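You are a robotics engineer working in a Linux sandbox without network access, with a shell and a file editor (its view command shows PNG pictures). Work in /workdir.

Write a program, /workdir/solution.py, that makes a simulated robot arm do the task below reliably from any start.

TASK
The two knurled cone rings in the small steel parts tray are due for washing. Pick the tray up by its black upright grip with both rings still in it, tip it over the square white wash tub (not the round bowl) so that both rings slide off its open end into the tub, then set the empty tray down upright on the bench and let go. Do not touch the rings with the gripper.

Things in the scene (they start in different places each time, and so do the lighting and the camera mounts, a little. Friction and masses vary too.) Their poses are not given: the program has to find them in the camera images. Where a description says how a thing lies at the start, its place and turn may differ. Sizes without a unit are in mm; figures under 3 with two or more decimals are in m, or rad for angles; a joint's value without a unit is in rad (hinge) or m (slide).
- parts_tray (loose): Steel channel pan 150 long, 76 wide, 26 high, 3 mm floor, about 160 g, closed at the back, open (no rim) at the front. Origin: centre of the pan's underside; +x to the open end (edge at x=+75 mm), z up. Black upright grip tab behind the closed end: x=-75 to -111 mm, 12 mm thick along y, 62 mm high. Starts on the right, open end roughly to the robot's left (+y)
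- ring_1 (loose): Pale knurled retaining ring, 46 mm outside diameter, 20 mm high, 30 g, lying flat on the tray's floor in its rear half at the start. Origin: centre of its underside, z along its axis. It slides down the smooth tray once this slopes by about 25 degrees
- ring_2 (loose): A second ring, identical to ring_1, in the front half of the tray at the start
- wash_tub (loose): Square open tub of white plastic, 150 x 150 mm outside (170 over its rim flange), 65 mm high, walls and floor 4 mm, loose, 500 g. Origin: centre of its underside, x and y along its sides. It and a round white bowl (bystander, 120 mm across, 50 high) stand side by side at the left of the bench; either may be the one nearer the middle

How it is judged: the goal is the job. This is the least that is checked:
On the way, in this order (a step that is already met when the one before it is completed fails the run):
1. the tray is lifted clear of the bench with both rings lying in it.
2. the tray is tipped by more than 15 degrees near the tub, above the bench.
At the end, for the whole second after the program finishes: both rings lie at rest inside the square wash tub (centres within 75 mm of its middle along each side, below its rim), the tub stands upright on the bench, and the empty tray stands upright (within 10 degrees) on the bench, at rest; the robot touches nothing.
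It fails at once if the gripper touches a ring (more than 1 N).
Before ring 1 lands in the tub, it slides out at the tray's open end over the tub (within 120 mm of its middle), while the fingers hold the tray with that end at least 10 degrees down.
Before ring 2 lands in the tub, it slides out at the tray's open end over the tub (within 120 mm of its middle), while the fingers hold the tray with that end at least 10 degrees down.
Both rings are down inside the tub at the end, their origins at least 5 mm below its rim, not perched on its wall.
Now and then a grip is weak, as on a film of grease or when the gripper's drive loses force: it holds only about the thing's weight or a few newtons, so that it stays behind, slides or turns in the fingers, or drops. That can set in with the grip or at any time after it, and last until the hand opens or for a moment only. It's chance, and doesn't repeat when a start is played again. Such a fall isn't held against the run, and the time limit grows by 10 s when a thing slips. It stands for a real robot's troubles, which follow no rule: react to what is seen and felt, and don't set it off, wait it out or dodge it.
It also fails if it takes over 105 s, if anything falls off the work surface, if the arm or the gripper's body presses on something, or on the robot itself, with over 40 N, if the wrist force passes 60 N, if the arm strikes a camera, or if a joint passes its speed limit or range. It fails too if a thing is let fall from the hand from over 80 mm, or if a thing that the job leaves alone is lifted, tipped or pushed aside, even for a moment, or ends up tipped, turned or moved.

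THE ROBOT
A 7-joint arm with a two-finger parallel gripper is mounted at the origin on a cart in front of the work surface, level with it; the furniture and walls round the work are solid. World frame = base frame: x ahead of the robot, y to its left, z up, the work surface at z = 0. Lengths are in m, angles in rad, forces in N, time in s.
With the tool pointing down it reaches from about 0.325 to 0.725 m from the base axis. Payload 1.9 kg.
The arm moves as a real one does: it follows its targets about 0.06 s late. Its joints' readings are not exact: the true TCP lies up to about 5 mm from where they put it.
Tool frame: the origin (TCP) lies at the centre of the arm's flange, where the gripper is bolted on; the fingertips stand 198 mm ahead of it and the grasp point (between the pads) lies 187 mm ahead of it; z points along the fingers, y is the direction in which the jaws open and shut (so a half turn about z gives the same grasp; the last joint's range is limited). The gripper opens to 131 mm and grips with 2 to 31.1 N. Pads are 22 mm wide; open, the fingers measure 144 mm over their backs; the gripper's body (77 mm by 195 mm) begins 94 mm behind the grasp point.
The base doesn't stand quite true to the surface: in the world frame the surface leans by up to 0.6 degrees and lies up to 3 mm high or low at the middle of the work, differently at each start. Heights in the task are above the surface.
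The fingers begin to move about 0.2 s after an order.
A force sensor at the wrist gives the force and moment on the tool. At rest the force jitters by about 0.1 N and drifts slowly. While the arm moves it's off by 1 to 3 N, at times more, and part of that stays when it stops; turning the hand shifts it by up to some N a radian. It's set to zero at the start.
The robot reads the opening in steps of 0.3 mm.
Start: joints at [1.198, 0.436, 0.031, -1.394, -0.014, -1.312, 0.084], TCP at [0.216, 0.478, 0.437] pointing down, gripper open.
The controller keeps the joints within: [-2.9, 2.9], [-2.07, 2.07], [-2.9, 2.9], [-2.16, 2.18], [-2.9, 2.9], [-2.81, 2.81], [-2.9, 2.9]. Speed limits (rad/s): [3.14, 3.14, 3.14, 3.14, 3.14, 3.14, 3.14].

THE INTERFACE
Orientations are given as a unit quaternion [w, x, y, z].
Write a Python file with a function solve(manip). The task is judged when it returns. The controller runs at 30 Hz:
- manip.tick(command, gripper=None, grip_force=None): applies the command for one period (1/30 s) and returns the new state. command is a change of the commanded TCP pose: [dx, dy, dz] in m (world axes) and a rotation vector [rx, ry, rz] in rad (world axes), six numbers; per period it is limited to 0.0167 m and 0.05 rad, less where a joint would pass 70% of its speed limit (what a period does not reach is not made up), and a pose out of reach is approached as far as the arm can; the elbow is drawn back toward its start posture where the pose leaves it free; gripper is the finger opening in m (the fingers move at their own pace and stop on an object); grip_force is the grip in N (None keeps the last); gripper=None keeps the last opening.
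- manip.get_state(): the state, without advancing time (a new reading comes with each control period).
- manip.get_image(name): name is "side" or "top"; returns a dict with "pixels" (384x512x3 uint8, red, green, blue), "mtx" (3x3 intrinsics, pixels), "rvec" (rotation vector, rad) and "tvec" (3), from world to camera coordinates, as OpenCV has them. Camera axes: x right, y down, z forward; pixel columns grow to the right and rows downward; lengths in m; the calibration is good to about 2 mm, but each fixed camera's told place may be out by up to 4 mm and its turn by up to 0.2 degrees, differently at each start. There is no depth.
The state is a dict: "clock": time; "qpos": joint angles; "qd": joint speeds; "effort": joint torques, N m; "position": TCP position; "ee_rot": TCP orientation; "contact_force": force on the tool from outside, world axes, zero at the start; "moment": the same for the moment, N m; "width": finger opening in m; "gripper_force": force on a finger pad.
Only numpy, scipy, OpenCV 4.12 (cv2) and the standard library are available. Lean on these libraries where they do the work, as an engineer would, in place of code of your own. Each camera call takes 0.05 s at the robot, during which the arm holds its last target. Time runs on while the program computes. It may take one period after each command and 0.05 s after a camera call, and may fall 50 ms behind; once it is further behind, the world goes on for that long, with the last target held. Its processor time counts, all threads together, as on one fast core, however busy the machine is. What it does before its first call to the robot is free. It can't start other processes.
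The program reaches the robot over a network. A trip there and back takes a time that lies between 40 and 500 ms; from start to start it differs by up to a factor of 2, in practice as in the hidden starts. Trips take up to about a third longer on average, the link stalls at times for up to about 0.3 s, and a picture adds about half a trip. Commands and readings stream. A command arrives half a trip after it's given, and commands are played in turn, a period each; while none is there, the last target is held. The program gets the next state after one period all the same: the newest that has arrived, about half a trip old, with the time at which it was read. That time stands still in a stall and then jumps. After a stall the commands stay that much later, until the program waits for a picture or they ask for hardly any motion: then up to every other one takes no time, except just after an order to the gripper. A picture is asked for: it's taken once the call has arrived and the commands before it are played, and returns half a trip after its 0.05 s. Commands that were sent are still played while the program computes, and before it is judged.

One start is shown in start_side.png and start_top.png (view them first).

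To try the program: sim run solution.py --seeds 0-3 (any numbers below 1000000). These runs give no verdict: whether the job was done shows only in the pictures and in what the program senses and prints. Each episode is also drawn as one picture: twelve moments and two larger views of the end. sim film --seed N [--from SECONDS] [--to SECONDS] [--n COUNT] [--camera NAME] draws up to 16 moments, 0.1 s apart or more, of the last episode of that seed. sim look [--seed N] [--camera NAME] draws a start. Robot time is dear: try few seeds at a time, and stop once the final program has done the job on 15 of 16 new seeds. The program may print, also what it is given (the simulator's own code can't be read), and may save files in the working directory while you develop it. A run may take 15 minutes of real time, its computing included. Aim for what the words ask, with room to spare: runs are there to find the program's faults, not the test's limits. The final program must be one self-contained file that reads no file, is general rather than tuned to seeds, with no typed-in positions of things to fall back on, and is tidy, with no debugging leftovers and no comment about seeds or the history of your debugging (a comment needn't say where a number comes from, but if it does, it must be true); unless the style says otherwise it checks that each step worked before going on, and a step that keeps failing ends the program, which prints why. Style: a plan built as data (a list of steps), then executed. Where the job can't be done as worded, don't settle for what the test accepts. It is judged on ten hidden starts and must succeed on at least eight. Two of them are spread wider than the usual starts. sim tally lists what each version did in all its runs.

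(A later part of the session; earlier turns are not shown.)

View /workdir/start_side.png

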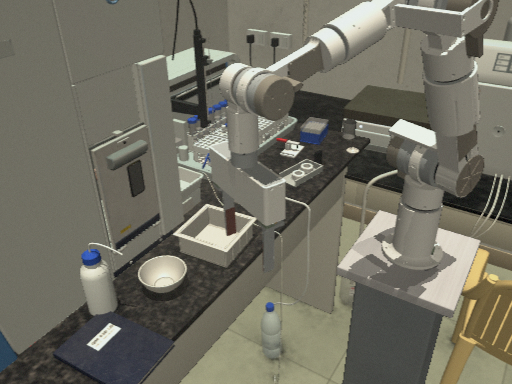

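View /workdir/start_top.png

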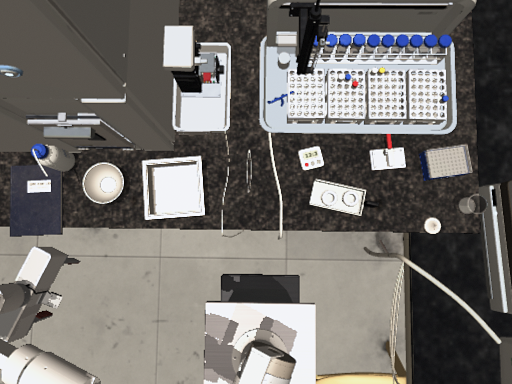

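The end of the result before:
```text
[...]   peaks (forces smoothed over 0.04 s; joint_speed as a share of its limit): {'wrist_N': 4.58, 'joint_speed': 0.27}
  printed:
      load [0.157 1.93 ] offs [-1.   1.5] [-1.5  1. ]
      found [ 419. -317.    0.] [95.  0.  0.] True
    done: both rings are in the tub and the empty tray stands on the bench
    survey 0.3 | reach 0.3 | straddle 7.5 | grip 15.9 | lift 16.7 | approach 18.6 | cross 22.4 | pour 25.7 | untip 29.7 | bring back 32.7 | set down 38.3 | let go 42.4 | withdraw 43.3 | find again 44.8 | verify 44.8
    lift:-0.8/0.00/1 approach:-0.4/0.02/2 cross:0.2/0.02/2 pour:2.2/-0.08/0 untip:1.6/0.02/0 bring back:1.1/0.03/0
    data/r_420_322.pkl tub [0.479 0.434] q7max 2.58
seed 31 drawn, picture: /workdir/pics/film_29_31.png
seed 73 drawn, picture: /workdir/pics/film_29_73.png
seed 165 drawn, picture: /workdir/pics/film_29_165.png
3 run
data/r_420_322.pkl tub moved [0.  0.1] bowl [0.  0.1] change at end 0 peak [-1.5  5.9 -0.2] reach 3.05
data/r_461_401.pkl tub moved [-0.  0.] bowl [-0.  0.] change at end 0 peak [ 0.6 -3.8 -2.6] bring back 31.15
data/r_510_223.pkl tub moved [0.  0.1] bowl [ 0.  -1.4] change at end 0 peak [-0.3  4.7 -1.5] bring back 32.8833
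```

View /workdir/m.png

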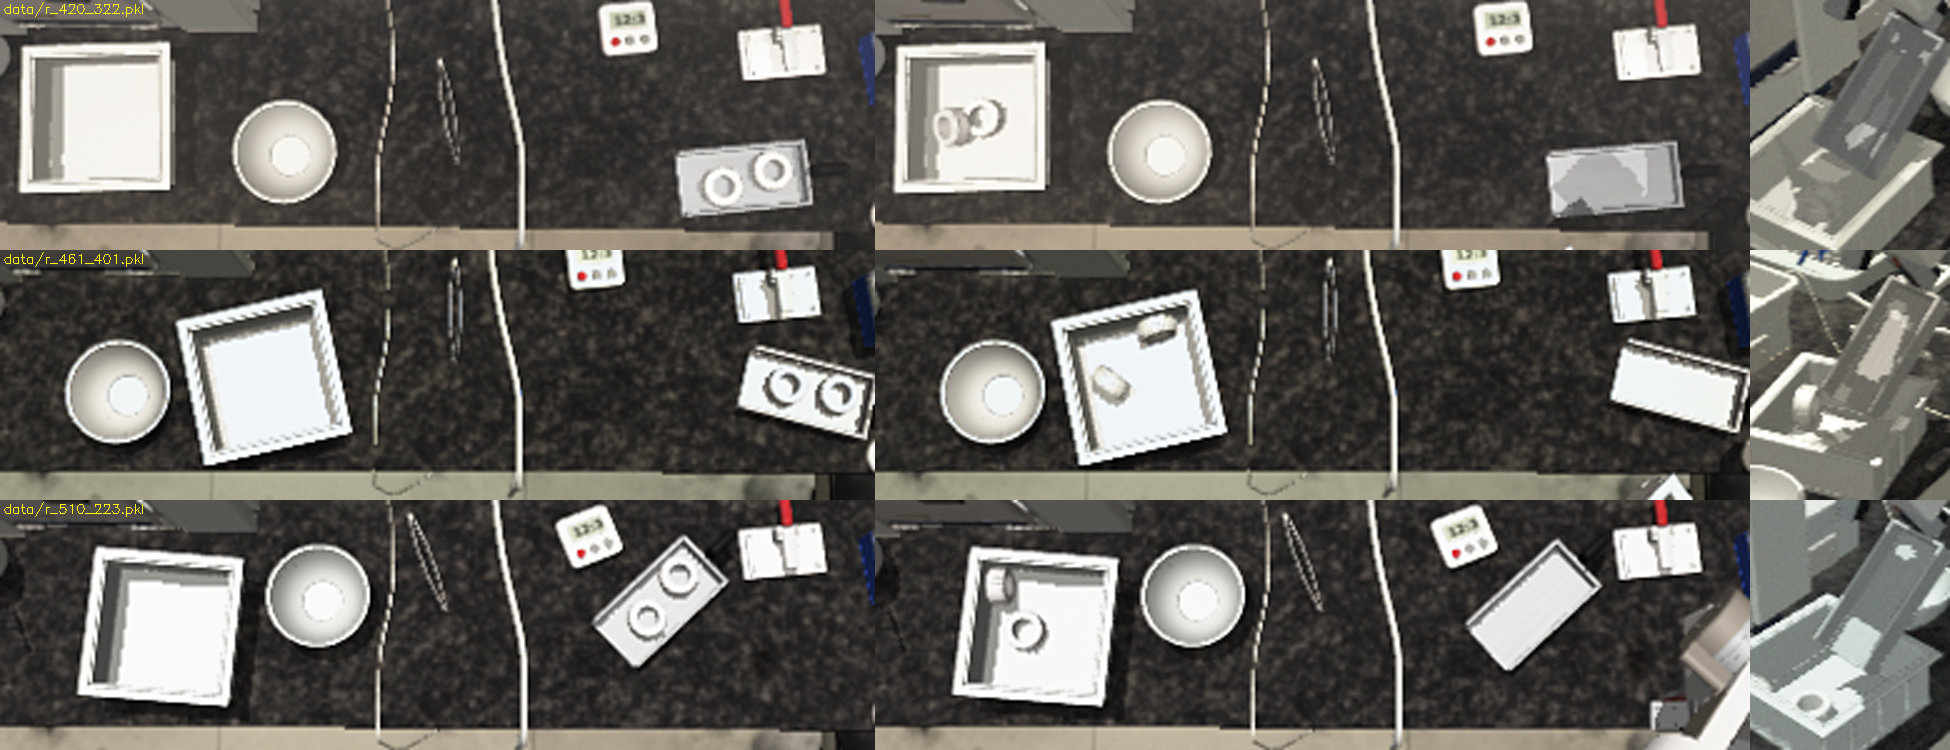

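```bash
cd /workdir; sim run solution.py --seeds 1000-1007
```

```text
seed 1000: ran (43.69 s, 1.09 s of it while the program computed)
  peaks (forces smoothed over 0.04 s; joint_speed as a share of its limit): {'wrist_N': 4.28, 'joint_speed': 0.3}
  printed:
    done: both rings are in the tub and the empty tray stands on the bench
seed 1001: ran (47.9 s, 0.73 s of it while the program computed)
  peaks (forces smoothed over 0.04 s; joint_speed as a share of its limit): {'wrist_N': 3.85, 'joint_speed': 0.27}
  printed:
    done: both rings are in the tub and the empty tray stands on the bench
seed 1002: ran (42.13 s, 0.78 s of it while the program computed)
  peaks (forces smoothed over 0.04 s; joint_speed as a share of its limit): {'wrist_N': 3.63, 'joint_speed': 0.38}
  printed:
    done: both rings are in the tub and the empty tray stands on the bench
seed 1003: ran (45.61 s, 0.77 s of it while the program computed)
  peaks (forces smoothed over 0.04 s; joint_speed as a share of its limit): {'wrist_N': 4.0, 'joint_speed': 0.27}
  printed:
    done: both rings are in the tub and the empty tray stands on the bench
seed 1004: ran (43.48 s, 0.93 s of it while the program computed)
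  peaks (forces smoothed over 0.04 s; joint_speed as a share of its limit): {'wrist_N': 3.88, 'joint_speed': 0.28}
  printed:
    done: both rings are in the tub and the empty tray stands on the bench
seed 1005: ran (38.29 s, 0.74 s of it while the program computed)
  peaks (forces smoothed over 0.04 s; joint_speed as a share of its limit): {'wrist_N': 3.02, 'joint_speed': 0.27}
  printed:
    done: both rings are in the tub and the empty tray stands on the bench
seed 1006: ran (43.23 s, 0.78 s of it while the program computed)
  peaks (forces smoothed over 0.04 s; joint_speed as a share of its limit): {'wrist_N': 2.8, 'joint_speed': 0.28}
  printed:
    done: both rings are in the tub and the empty tray stands on the bench
seed 1007: ran (41.52 s, 0.71 s of it while the program computed)
  peaks (forces smoothed over 0.04 s; joint_speed as a share of its limit): {'wrist_N': 4.2, 'joint_speed': 0.34}
  printed:
    done: both rings are in the tub and the empty tray stands on the bench
seed 1000 drawn, picture: /workdir/pics/film_37_1000.png
seed 1001 drawn, picture: /workdir/pics/film_37_1001.png
seed 1002 drawn, picture: /workdir/pics/film_37_1002.png
seed 1003 drawn, picture: /workdir/pics/film_37_1003.png
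seed 1004 drawn, picture: /workdir/pics/film_37_1004.png
seed 1005 drawn, picture: /workdir/pics/film_37_1005.png
seed 1006 drawn, picture: /workdir/pics/film_37_1006.png
seed 1007 drawn, picture: /workdir/pics/film_37_1007.png
8 run
```

```bash
cd /workdir; sim run solution.py --seeds 1008-1015 | grep -v drawn
cat > fin.py <<'E'
import cv2,numpy as np,glob,subprocess
for k in (0,1):
    rows=[]
    for s in range(1000+8*k,1008+8*k):
        a=cv2.imread(subprocess.check_output(f'sim look --seed {s} --camera top',shell=True,text=True).split()[1])
        b=cv2.imread(sorted(glob.glob(f'pics/film_*_{s}.png'))[-1])[675:1125,:600]
        a=cv2.resize(a,(600,450)); r=cv2.resize(np.hstack([a[155:290,40:580],b[155:290,40:580]]),None,fx=1.6,fy=1.6,interpolation=cv2.INTER_CUBIC)
        cv2.putText(r,str(s),(3,14),0,.5,(0,255,255)); rows.append(r)
    cv2.imwrite(f'f{k}.png',np.vstack(rows))
E
python3 fin.py
```

View /workdir/f0.png

View /workdir/f1.png

```text
seed 1008: ran (47.14 s, 1.01 s of it while the program computed)
  peaks (forces smoothed over 0.04 s; joint_speed as a share of its limit): {'wrist_N': 3.88, 'joint_speed': 0.44}
  printed:
    done: both rings are in the tub and the empty tray stands on the bench
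seed 1009: ran (40.52 s, 0.78 s of it while the program computed)
  peaks (forces smoothed over 0.04 s; joint_speed as a share of its limit): {'wrist_N': 4.12, 'joint_speed': 0.28}
  printed:
    done: both rings are in the tub and the empty tray stands on the bench
seed 1010: ran (48.7 s, 0.57 s of it while the program computed)
  peaks (forces smoothed over 0.04 s; joint_speed as a share of its limit): {'wrist_N': 11.49, 'joint_speed': 0.27}
  printed:
    30.3 s, untip: the tray has turned by 5 degrees in the fingers
    done: both rings are in the tub and the empty tray stands on the bench
seed 1011: ran (48.76 s, 0.53 s of it while the program computed)
  peaks (forces smoothed over 0.04 s; joint_speed as a share of its limit): {'wrist_N': 4.43, 'joint_speed': 0.41}
  printed:
    done: both rings are in the tub and the empty tray stands on the bench
seed 1012: ran (41.74 s, 0.72 s of it while the program computed)
  peaks (forces smoothed over 0.04 s; joint_speed as a share of its limit): {'wrist_N': 3.47, 'joint_speed': 0.39}
  printed:
    done: both rings are in the tub and the empty tray stands on the bench
seed 1013: ran (42.65 s, 0.75 s of it while the program computed)
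  peaks (forces smoothed over 0.04 s; joint_speed as a share of its limit): {'wrist_N': 3.35, 'joint_speed': 0.26}
  printed:
    done: both rings are in the tub and the empty tray stands on the bench
seed 1014: ran (58.48 s, 1.19 s of it while the program computed)
  peaks (forces smoothed over 0.04 s; joint_speed as a share of its limit): {'wrist_N': 5.41, 'joint_speed': 0.27}
  printed:
    38.1 s, verify: the tray is not standing on the bench
    49.1 s, lift: the tray has turned by 11 degrees in the fingers
    done: both rings are in the tub and the empty tray stands on the bench
seed 1015: ran (40.78 s, 0.76 s of it while the program computed)
  peaks (forces smoothed over 0.04 s; joint_speed as a share of its limit): {'wrist_N': 4.0, 'joint_speed': 0.46}
  printed:
    done: both rings are in the tub and the empty tray stands on the bench
8 run
```

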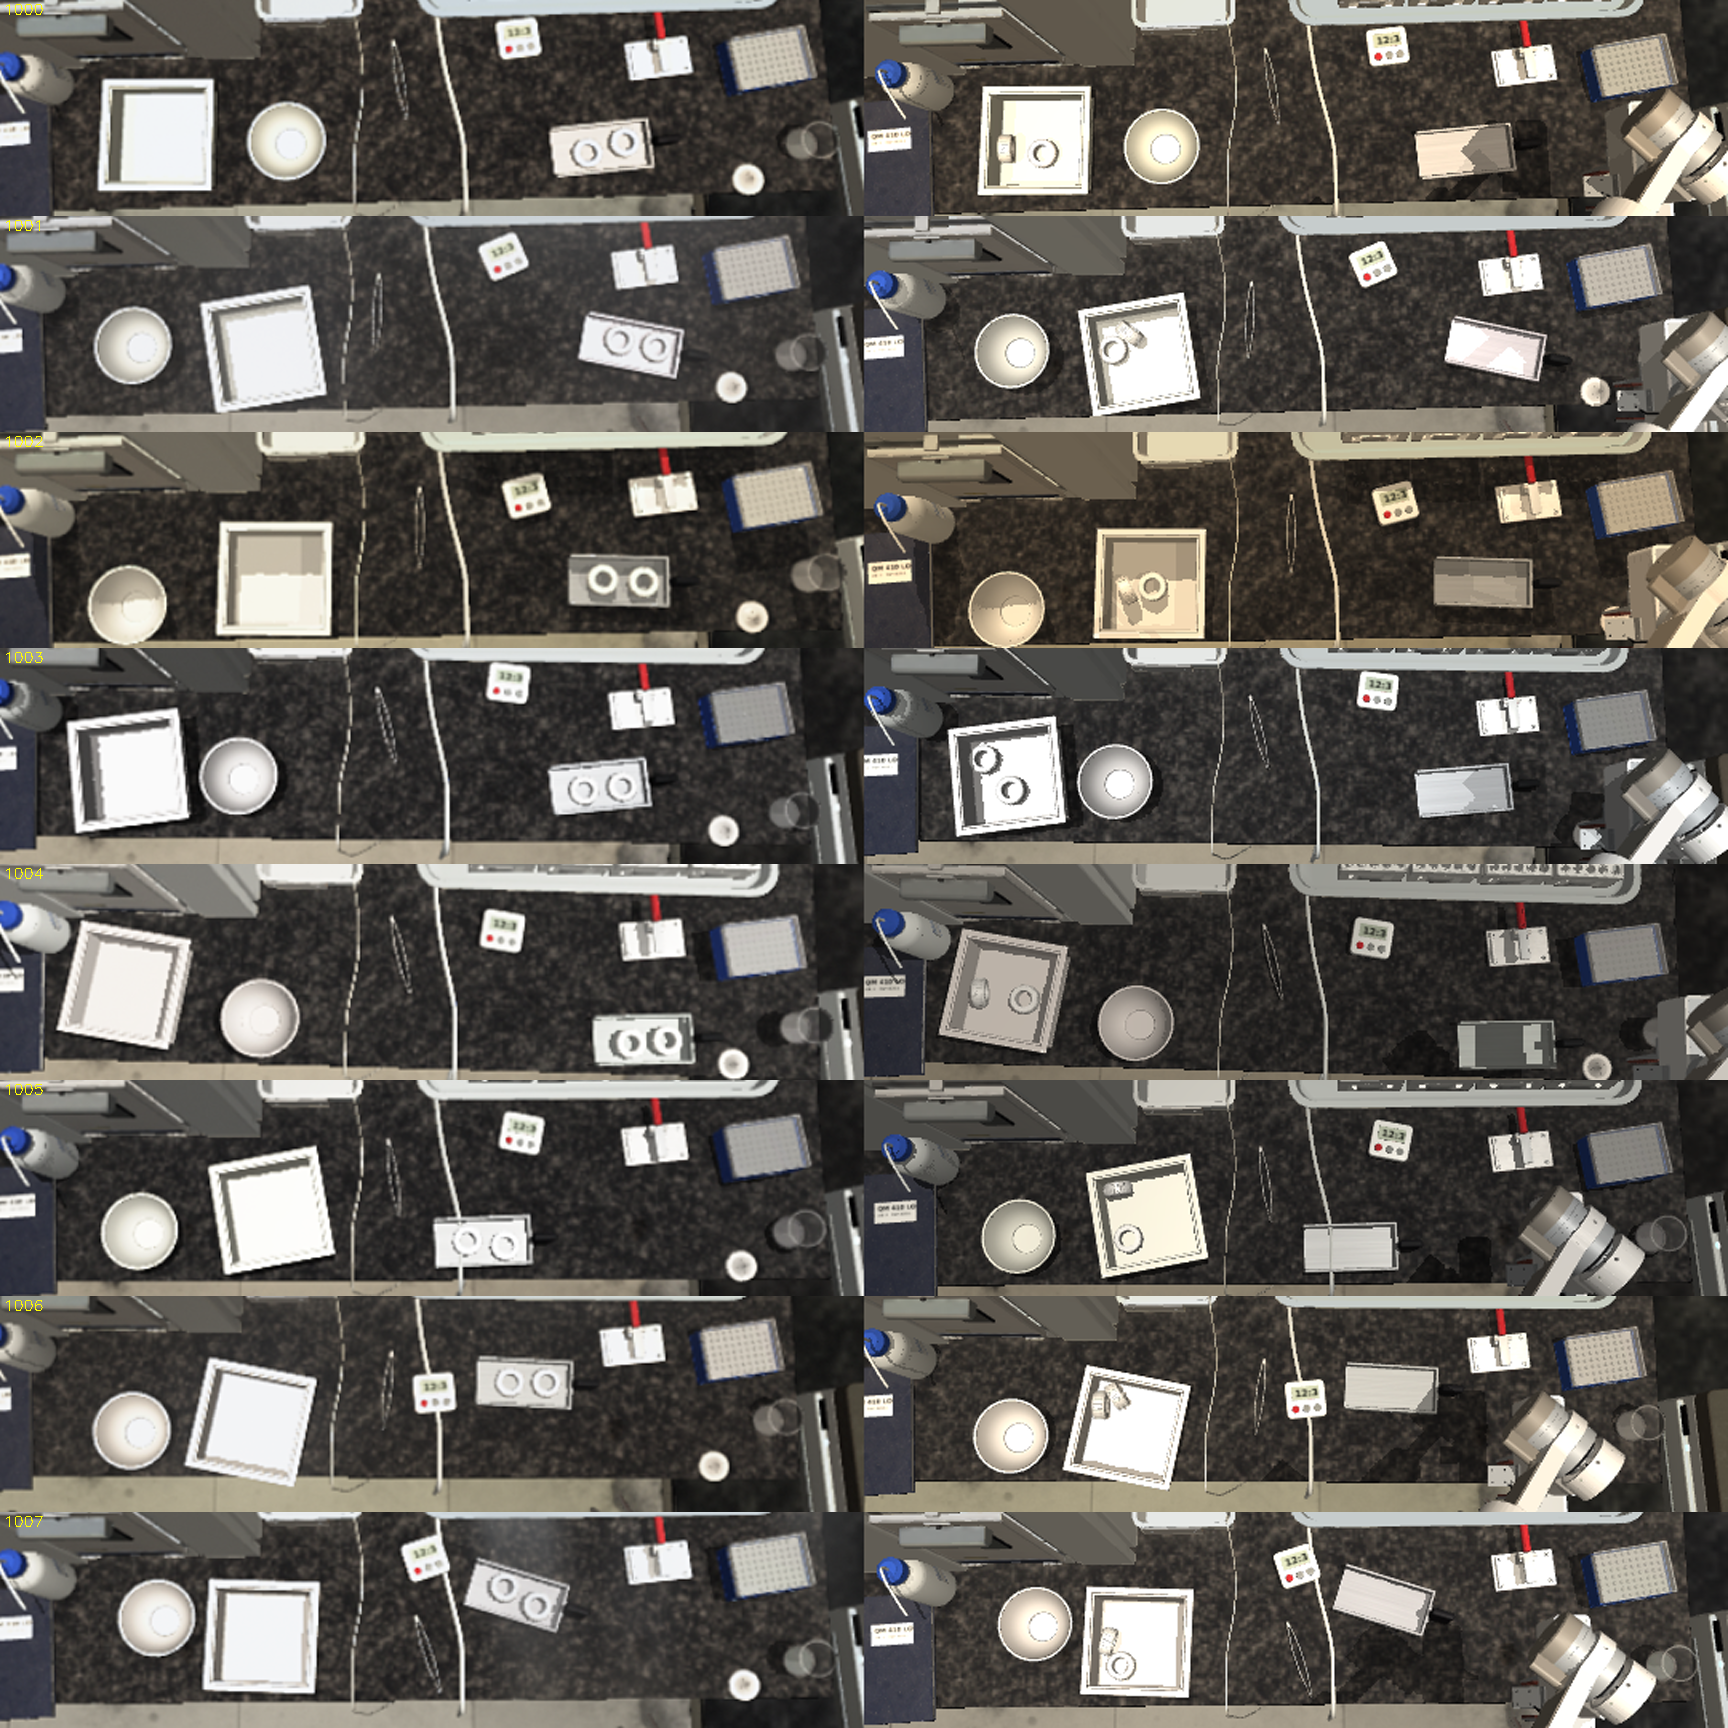

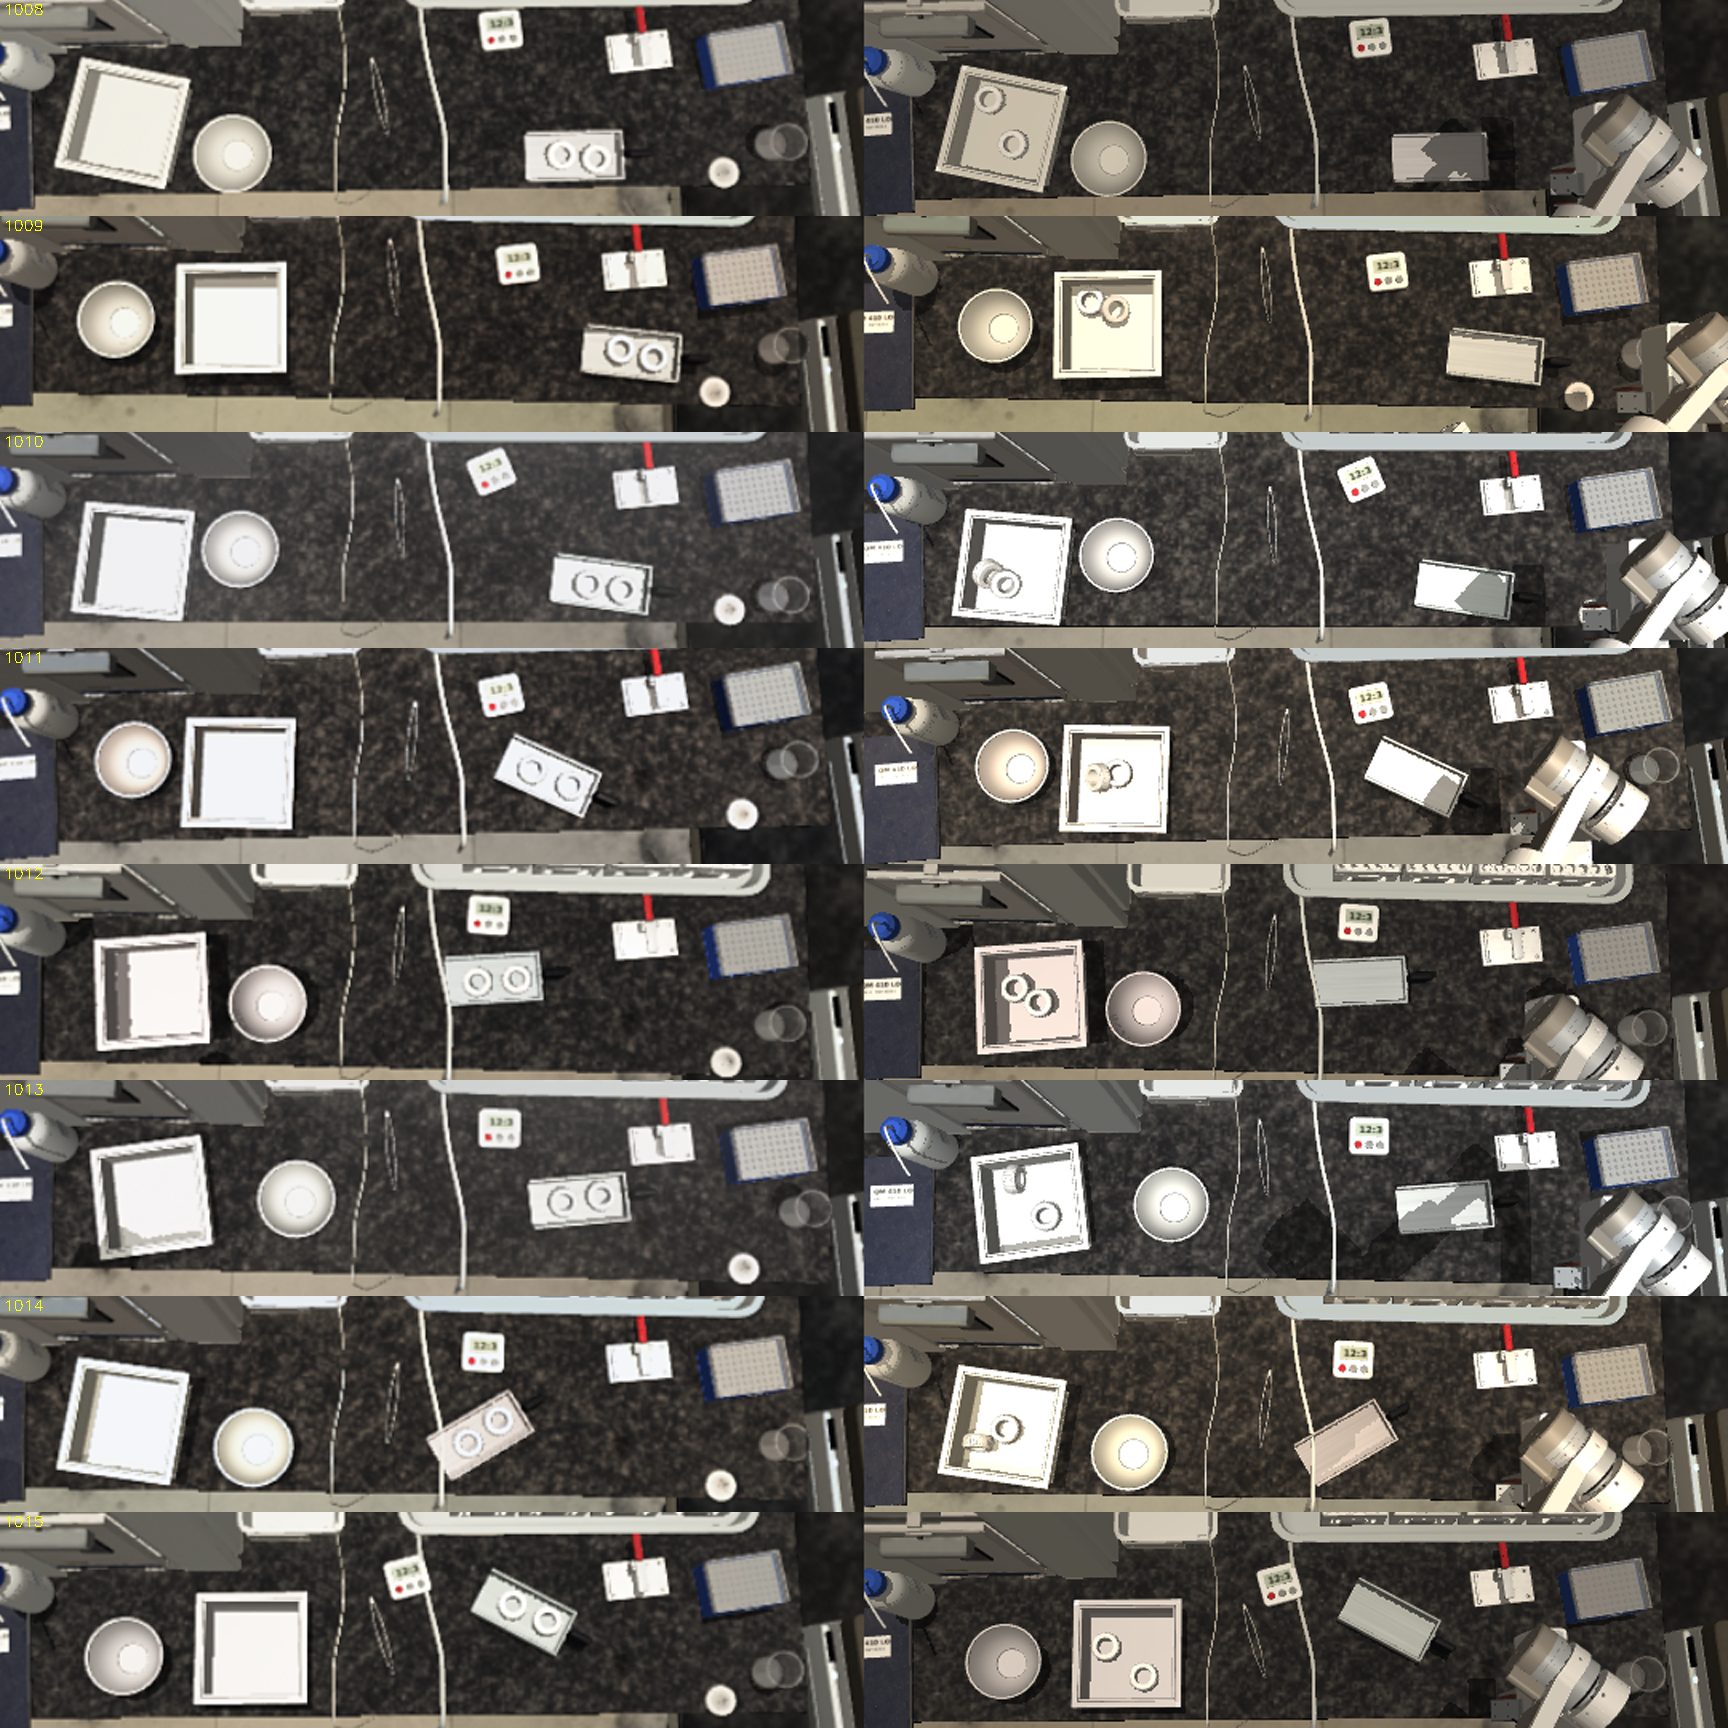

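```bash
cd /workdir; sim film --seed 1014 --from 33 --to 55 --n 16 --camera side; sim tally; head -60 solution.py; python3 -m pyflakes solution.py 2>&1 | head
```

```text
picture: /workdir/pics/part_1_1014.png
version 1, grab.py: 2 runs, on seeds 0-1; peak wrist force 0 N, highest fall 0 mm, largest shift of a thing to be left alone 0 mm
version 2, exp1.py: 2 runs, on seeds 0-1; peak wrist force 6 N, highest fall 20 mm, largest shift of a thing to be left alone 0 mm
version 3, dev.py: 4 runs, on seeds 2-5; peak wrist force 9 N, highest fall 25 mm, largest shift of a thing to be left alone 0 mm
version 4, dev.py: 4 runs, on seeds 2-5; peak wrist force 11 N, highest fall 15 mm, largest shift of a thing to be left alone 24 mm
version 5, dev.py: 4 runs, on seeds 7,9,13,23; peak wrist force 10 N, highest fall 28 mm, largest shift of a thing to be left alone 0 mm
version 6, dev.py: 4 runs, on seeds 2-5; peak wrist force 28 N, highest fall 28 mm, largest shift of a thing to be left alone 3 mm
version 7, dev.py: 4 runs, on seeds 2-5; peak wrist force 20 N, highest fall 24 mm, largest shift of a thing to be left alone 8 mm
version 8, dev.py: 2 runs, on seeds 2,5; peak wrist force 4 N, highest fall 20 mm, largest shift of a thing to be left alone 4 mm
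version 9, dev.py: 3 runs, on seeds 31,73,165; peak wrist force 5 N, highest fall 26 mm, largest shift of a thing to be left alone 0 mm
version 10, solution.py as it stands: 16 runs, on seeds 1000-1015; peak wrist force 12 N, highest fall 28 mm, largest shift of a thing to be left alone 0 mm
"""Tip two rings out of a parts tray into a wash tub, then put the tray back.

The job is the list PLAN at the end of the file.  Every step checks its own
result and raises Failed otherwise; the plan says where to go on from then.

Frames: the hand frame has its origin at the grasp point and is parallel to
the tray's while the tray is held (x to the open end, z up).  Positive pitch
turns the open end down.
"""
from collections import Counter, deque, namedtuple

import cv2
import numpy as np
from scipy.ndimage import map_coordinates
from scipy.optimize import least_squares
from scipy.spatial.transform import Rotation

RATE = 30
MAX_TRIES = 4

# Things (m, N)
TRAY_L, TRAY_W, TRAY_H = 0.150, 0.076, 0.026
TAB_LENGTH, TAB_THICKNESS = 0.036, 0.012
TUB_BASE, TUB_RIM, TUB_H = 0.150, 0.170, 0.065
BOWL_R, BOWL_H = 0.060, 0.050
RING_RADII, RING_TOP = (0.0145, 0.0235), 0.022
RINGS_WEIGHT, RINGS_LEVER = 0.59, 0.07

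# Gripper
TCP_TO_GRASP = 0.187
FINGER_CORNER = (0.011, 0.0, -0.011)    # front edge of the fingertips, in the hand frame
FIRM_GRIP, HINGE_GRIP = 31.1, 3.0       # N; the light one lets the tray turn between the pads
OPENING = 0.044
HAND_MOMENT = 0.59          # N m that the hand's own weight adds per sin(pitch)
LOAD_DEPTH = 0.196          # the held tray's centre of mass below the wrist sensor

# Grasp points in the tray's frame
DEEP_GRASP = (-0.086, 0.0, 0.024)   # the fingers' edges against the back wall
STAND_OFF = 0.015                   # their gap to that wall on the way down
TOP_GRASP = (-0.093, 0.0, 0.045)    # above the wall, for when the foot of the tab can't be reached

# The tray travels low and nose up, so that the rings stay in it should it sag or fall.
LOW, HIGH = 0.026, 0.065    # height of its tail over the bench, and when passing bowl and tub
NOSE_UP = np.radians(-7)
MAX_SAG = np.radians(5)

# Pouring.  Heading and spot keep the gripper's body from reaching beyond the tub's far side.
POUR_HEADING = np.radians(82)
POUR_SPOT = (-0.022, 0.008)     # the lip, from the tub's middle: along the heading and across it
POUR_ARC = ((8, 0.077), (22, 0.066), (37, 0.058))   # pitch in degrees, height of the lip
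STEEP_POUR = (46, 0.058)


class Failed(Exception):
    """A step did not have the effect it should have."""


class Hopeless(Exception):
    """The job can no longer be done."""
```

View /workdir/pics/part_1_1014.png

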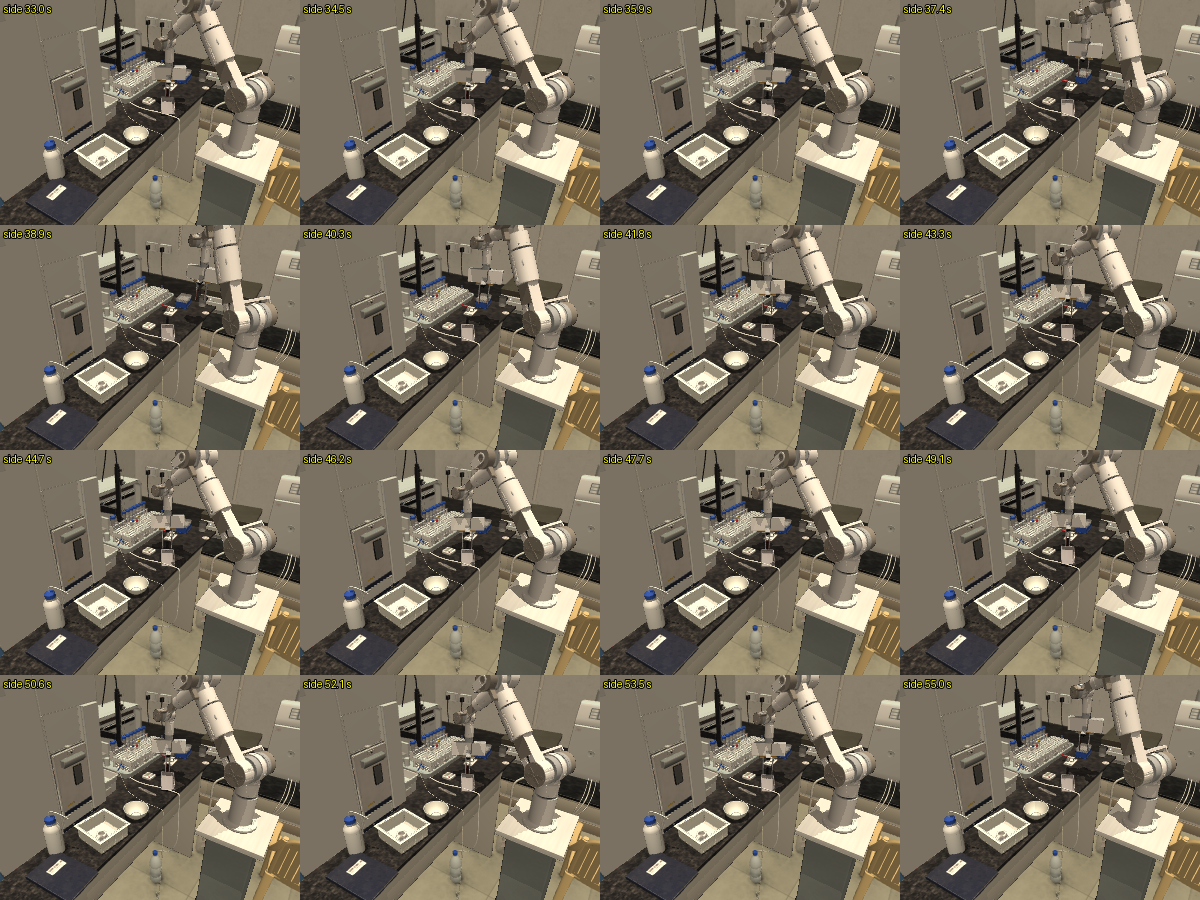

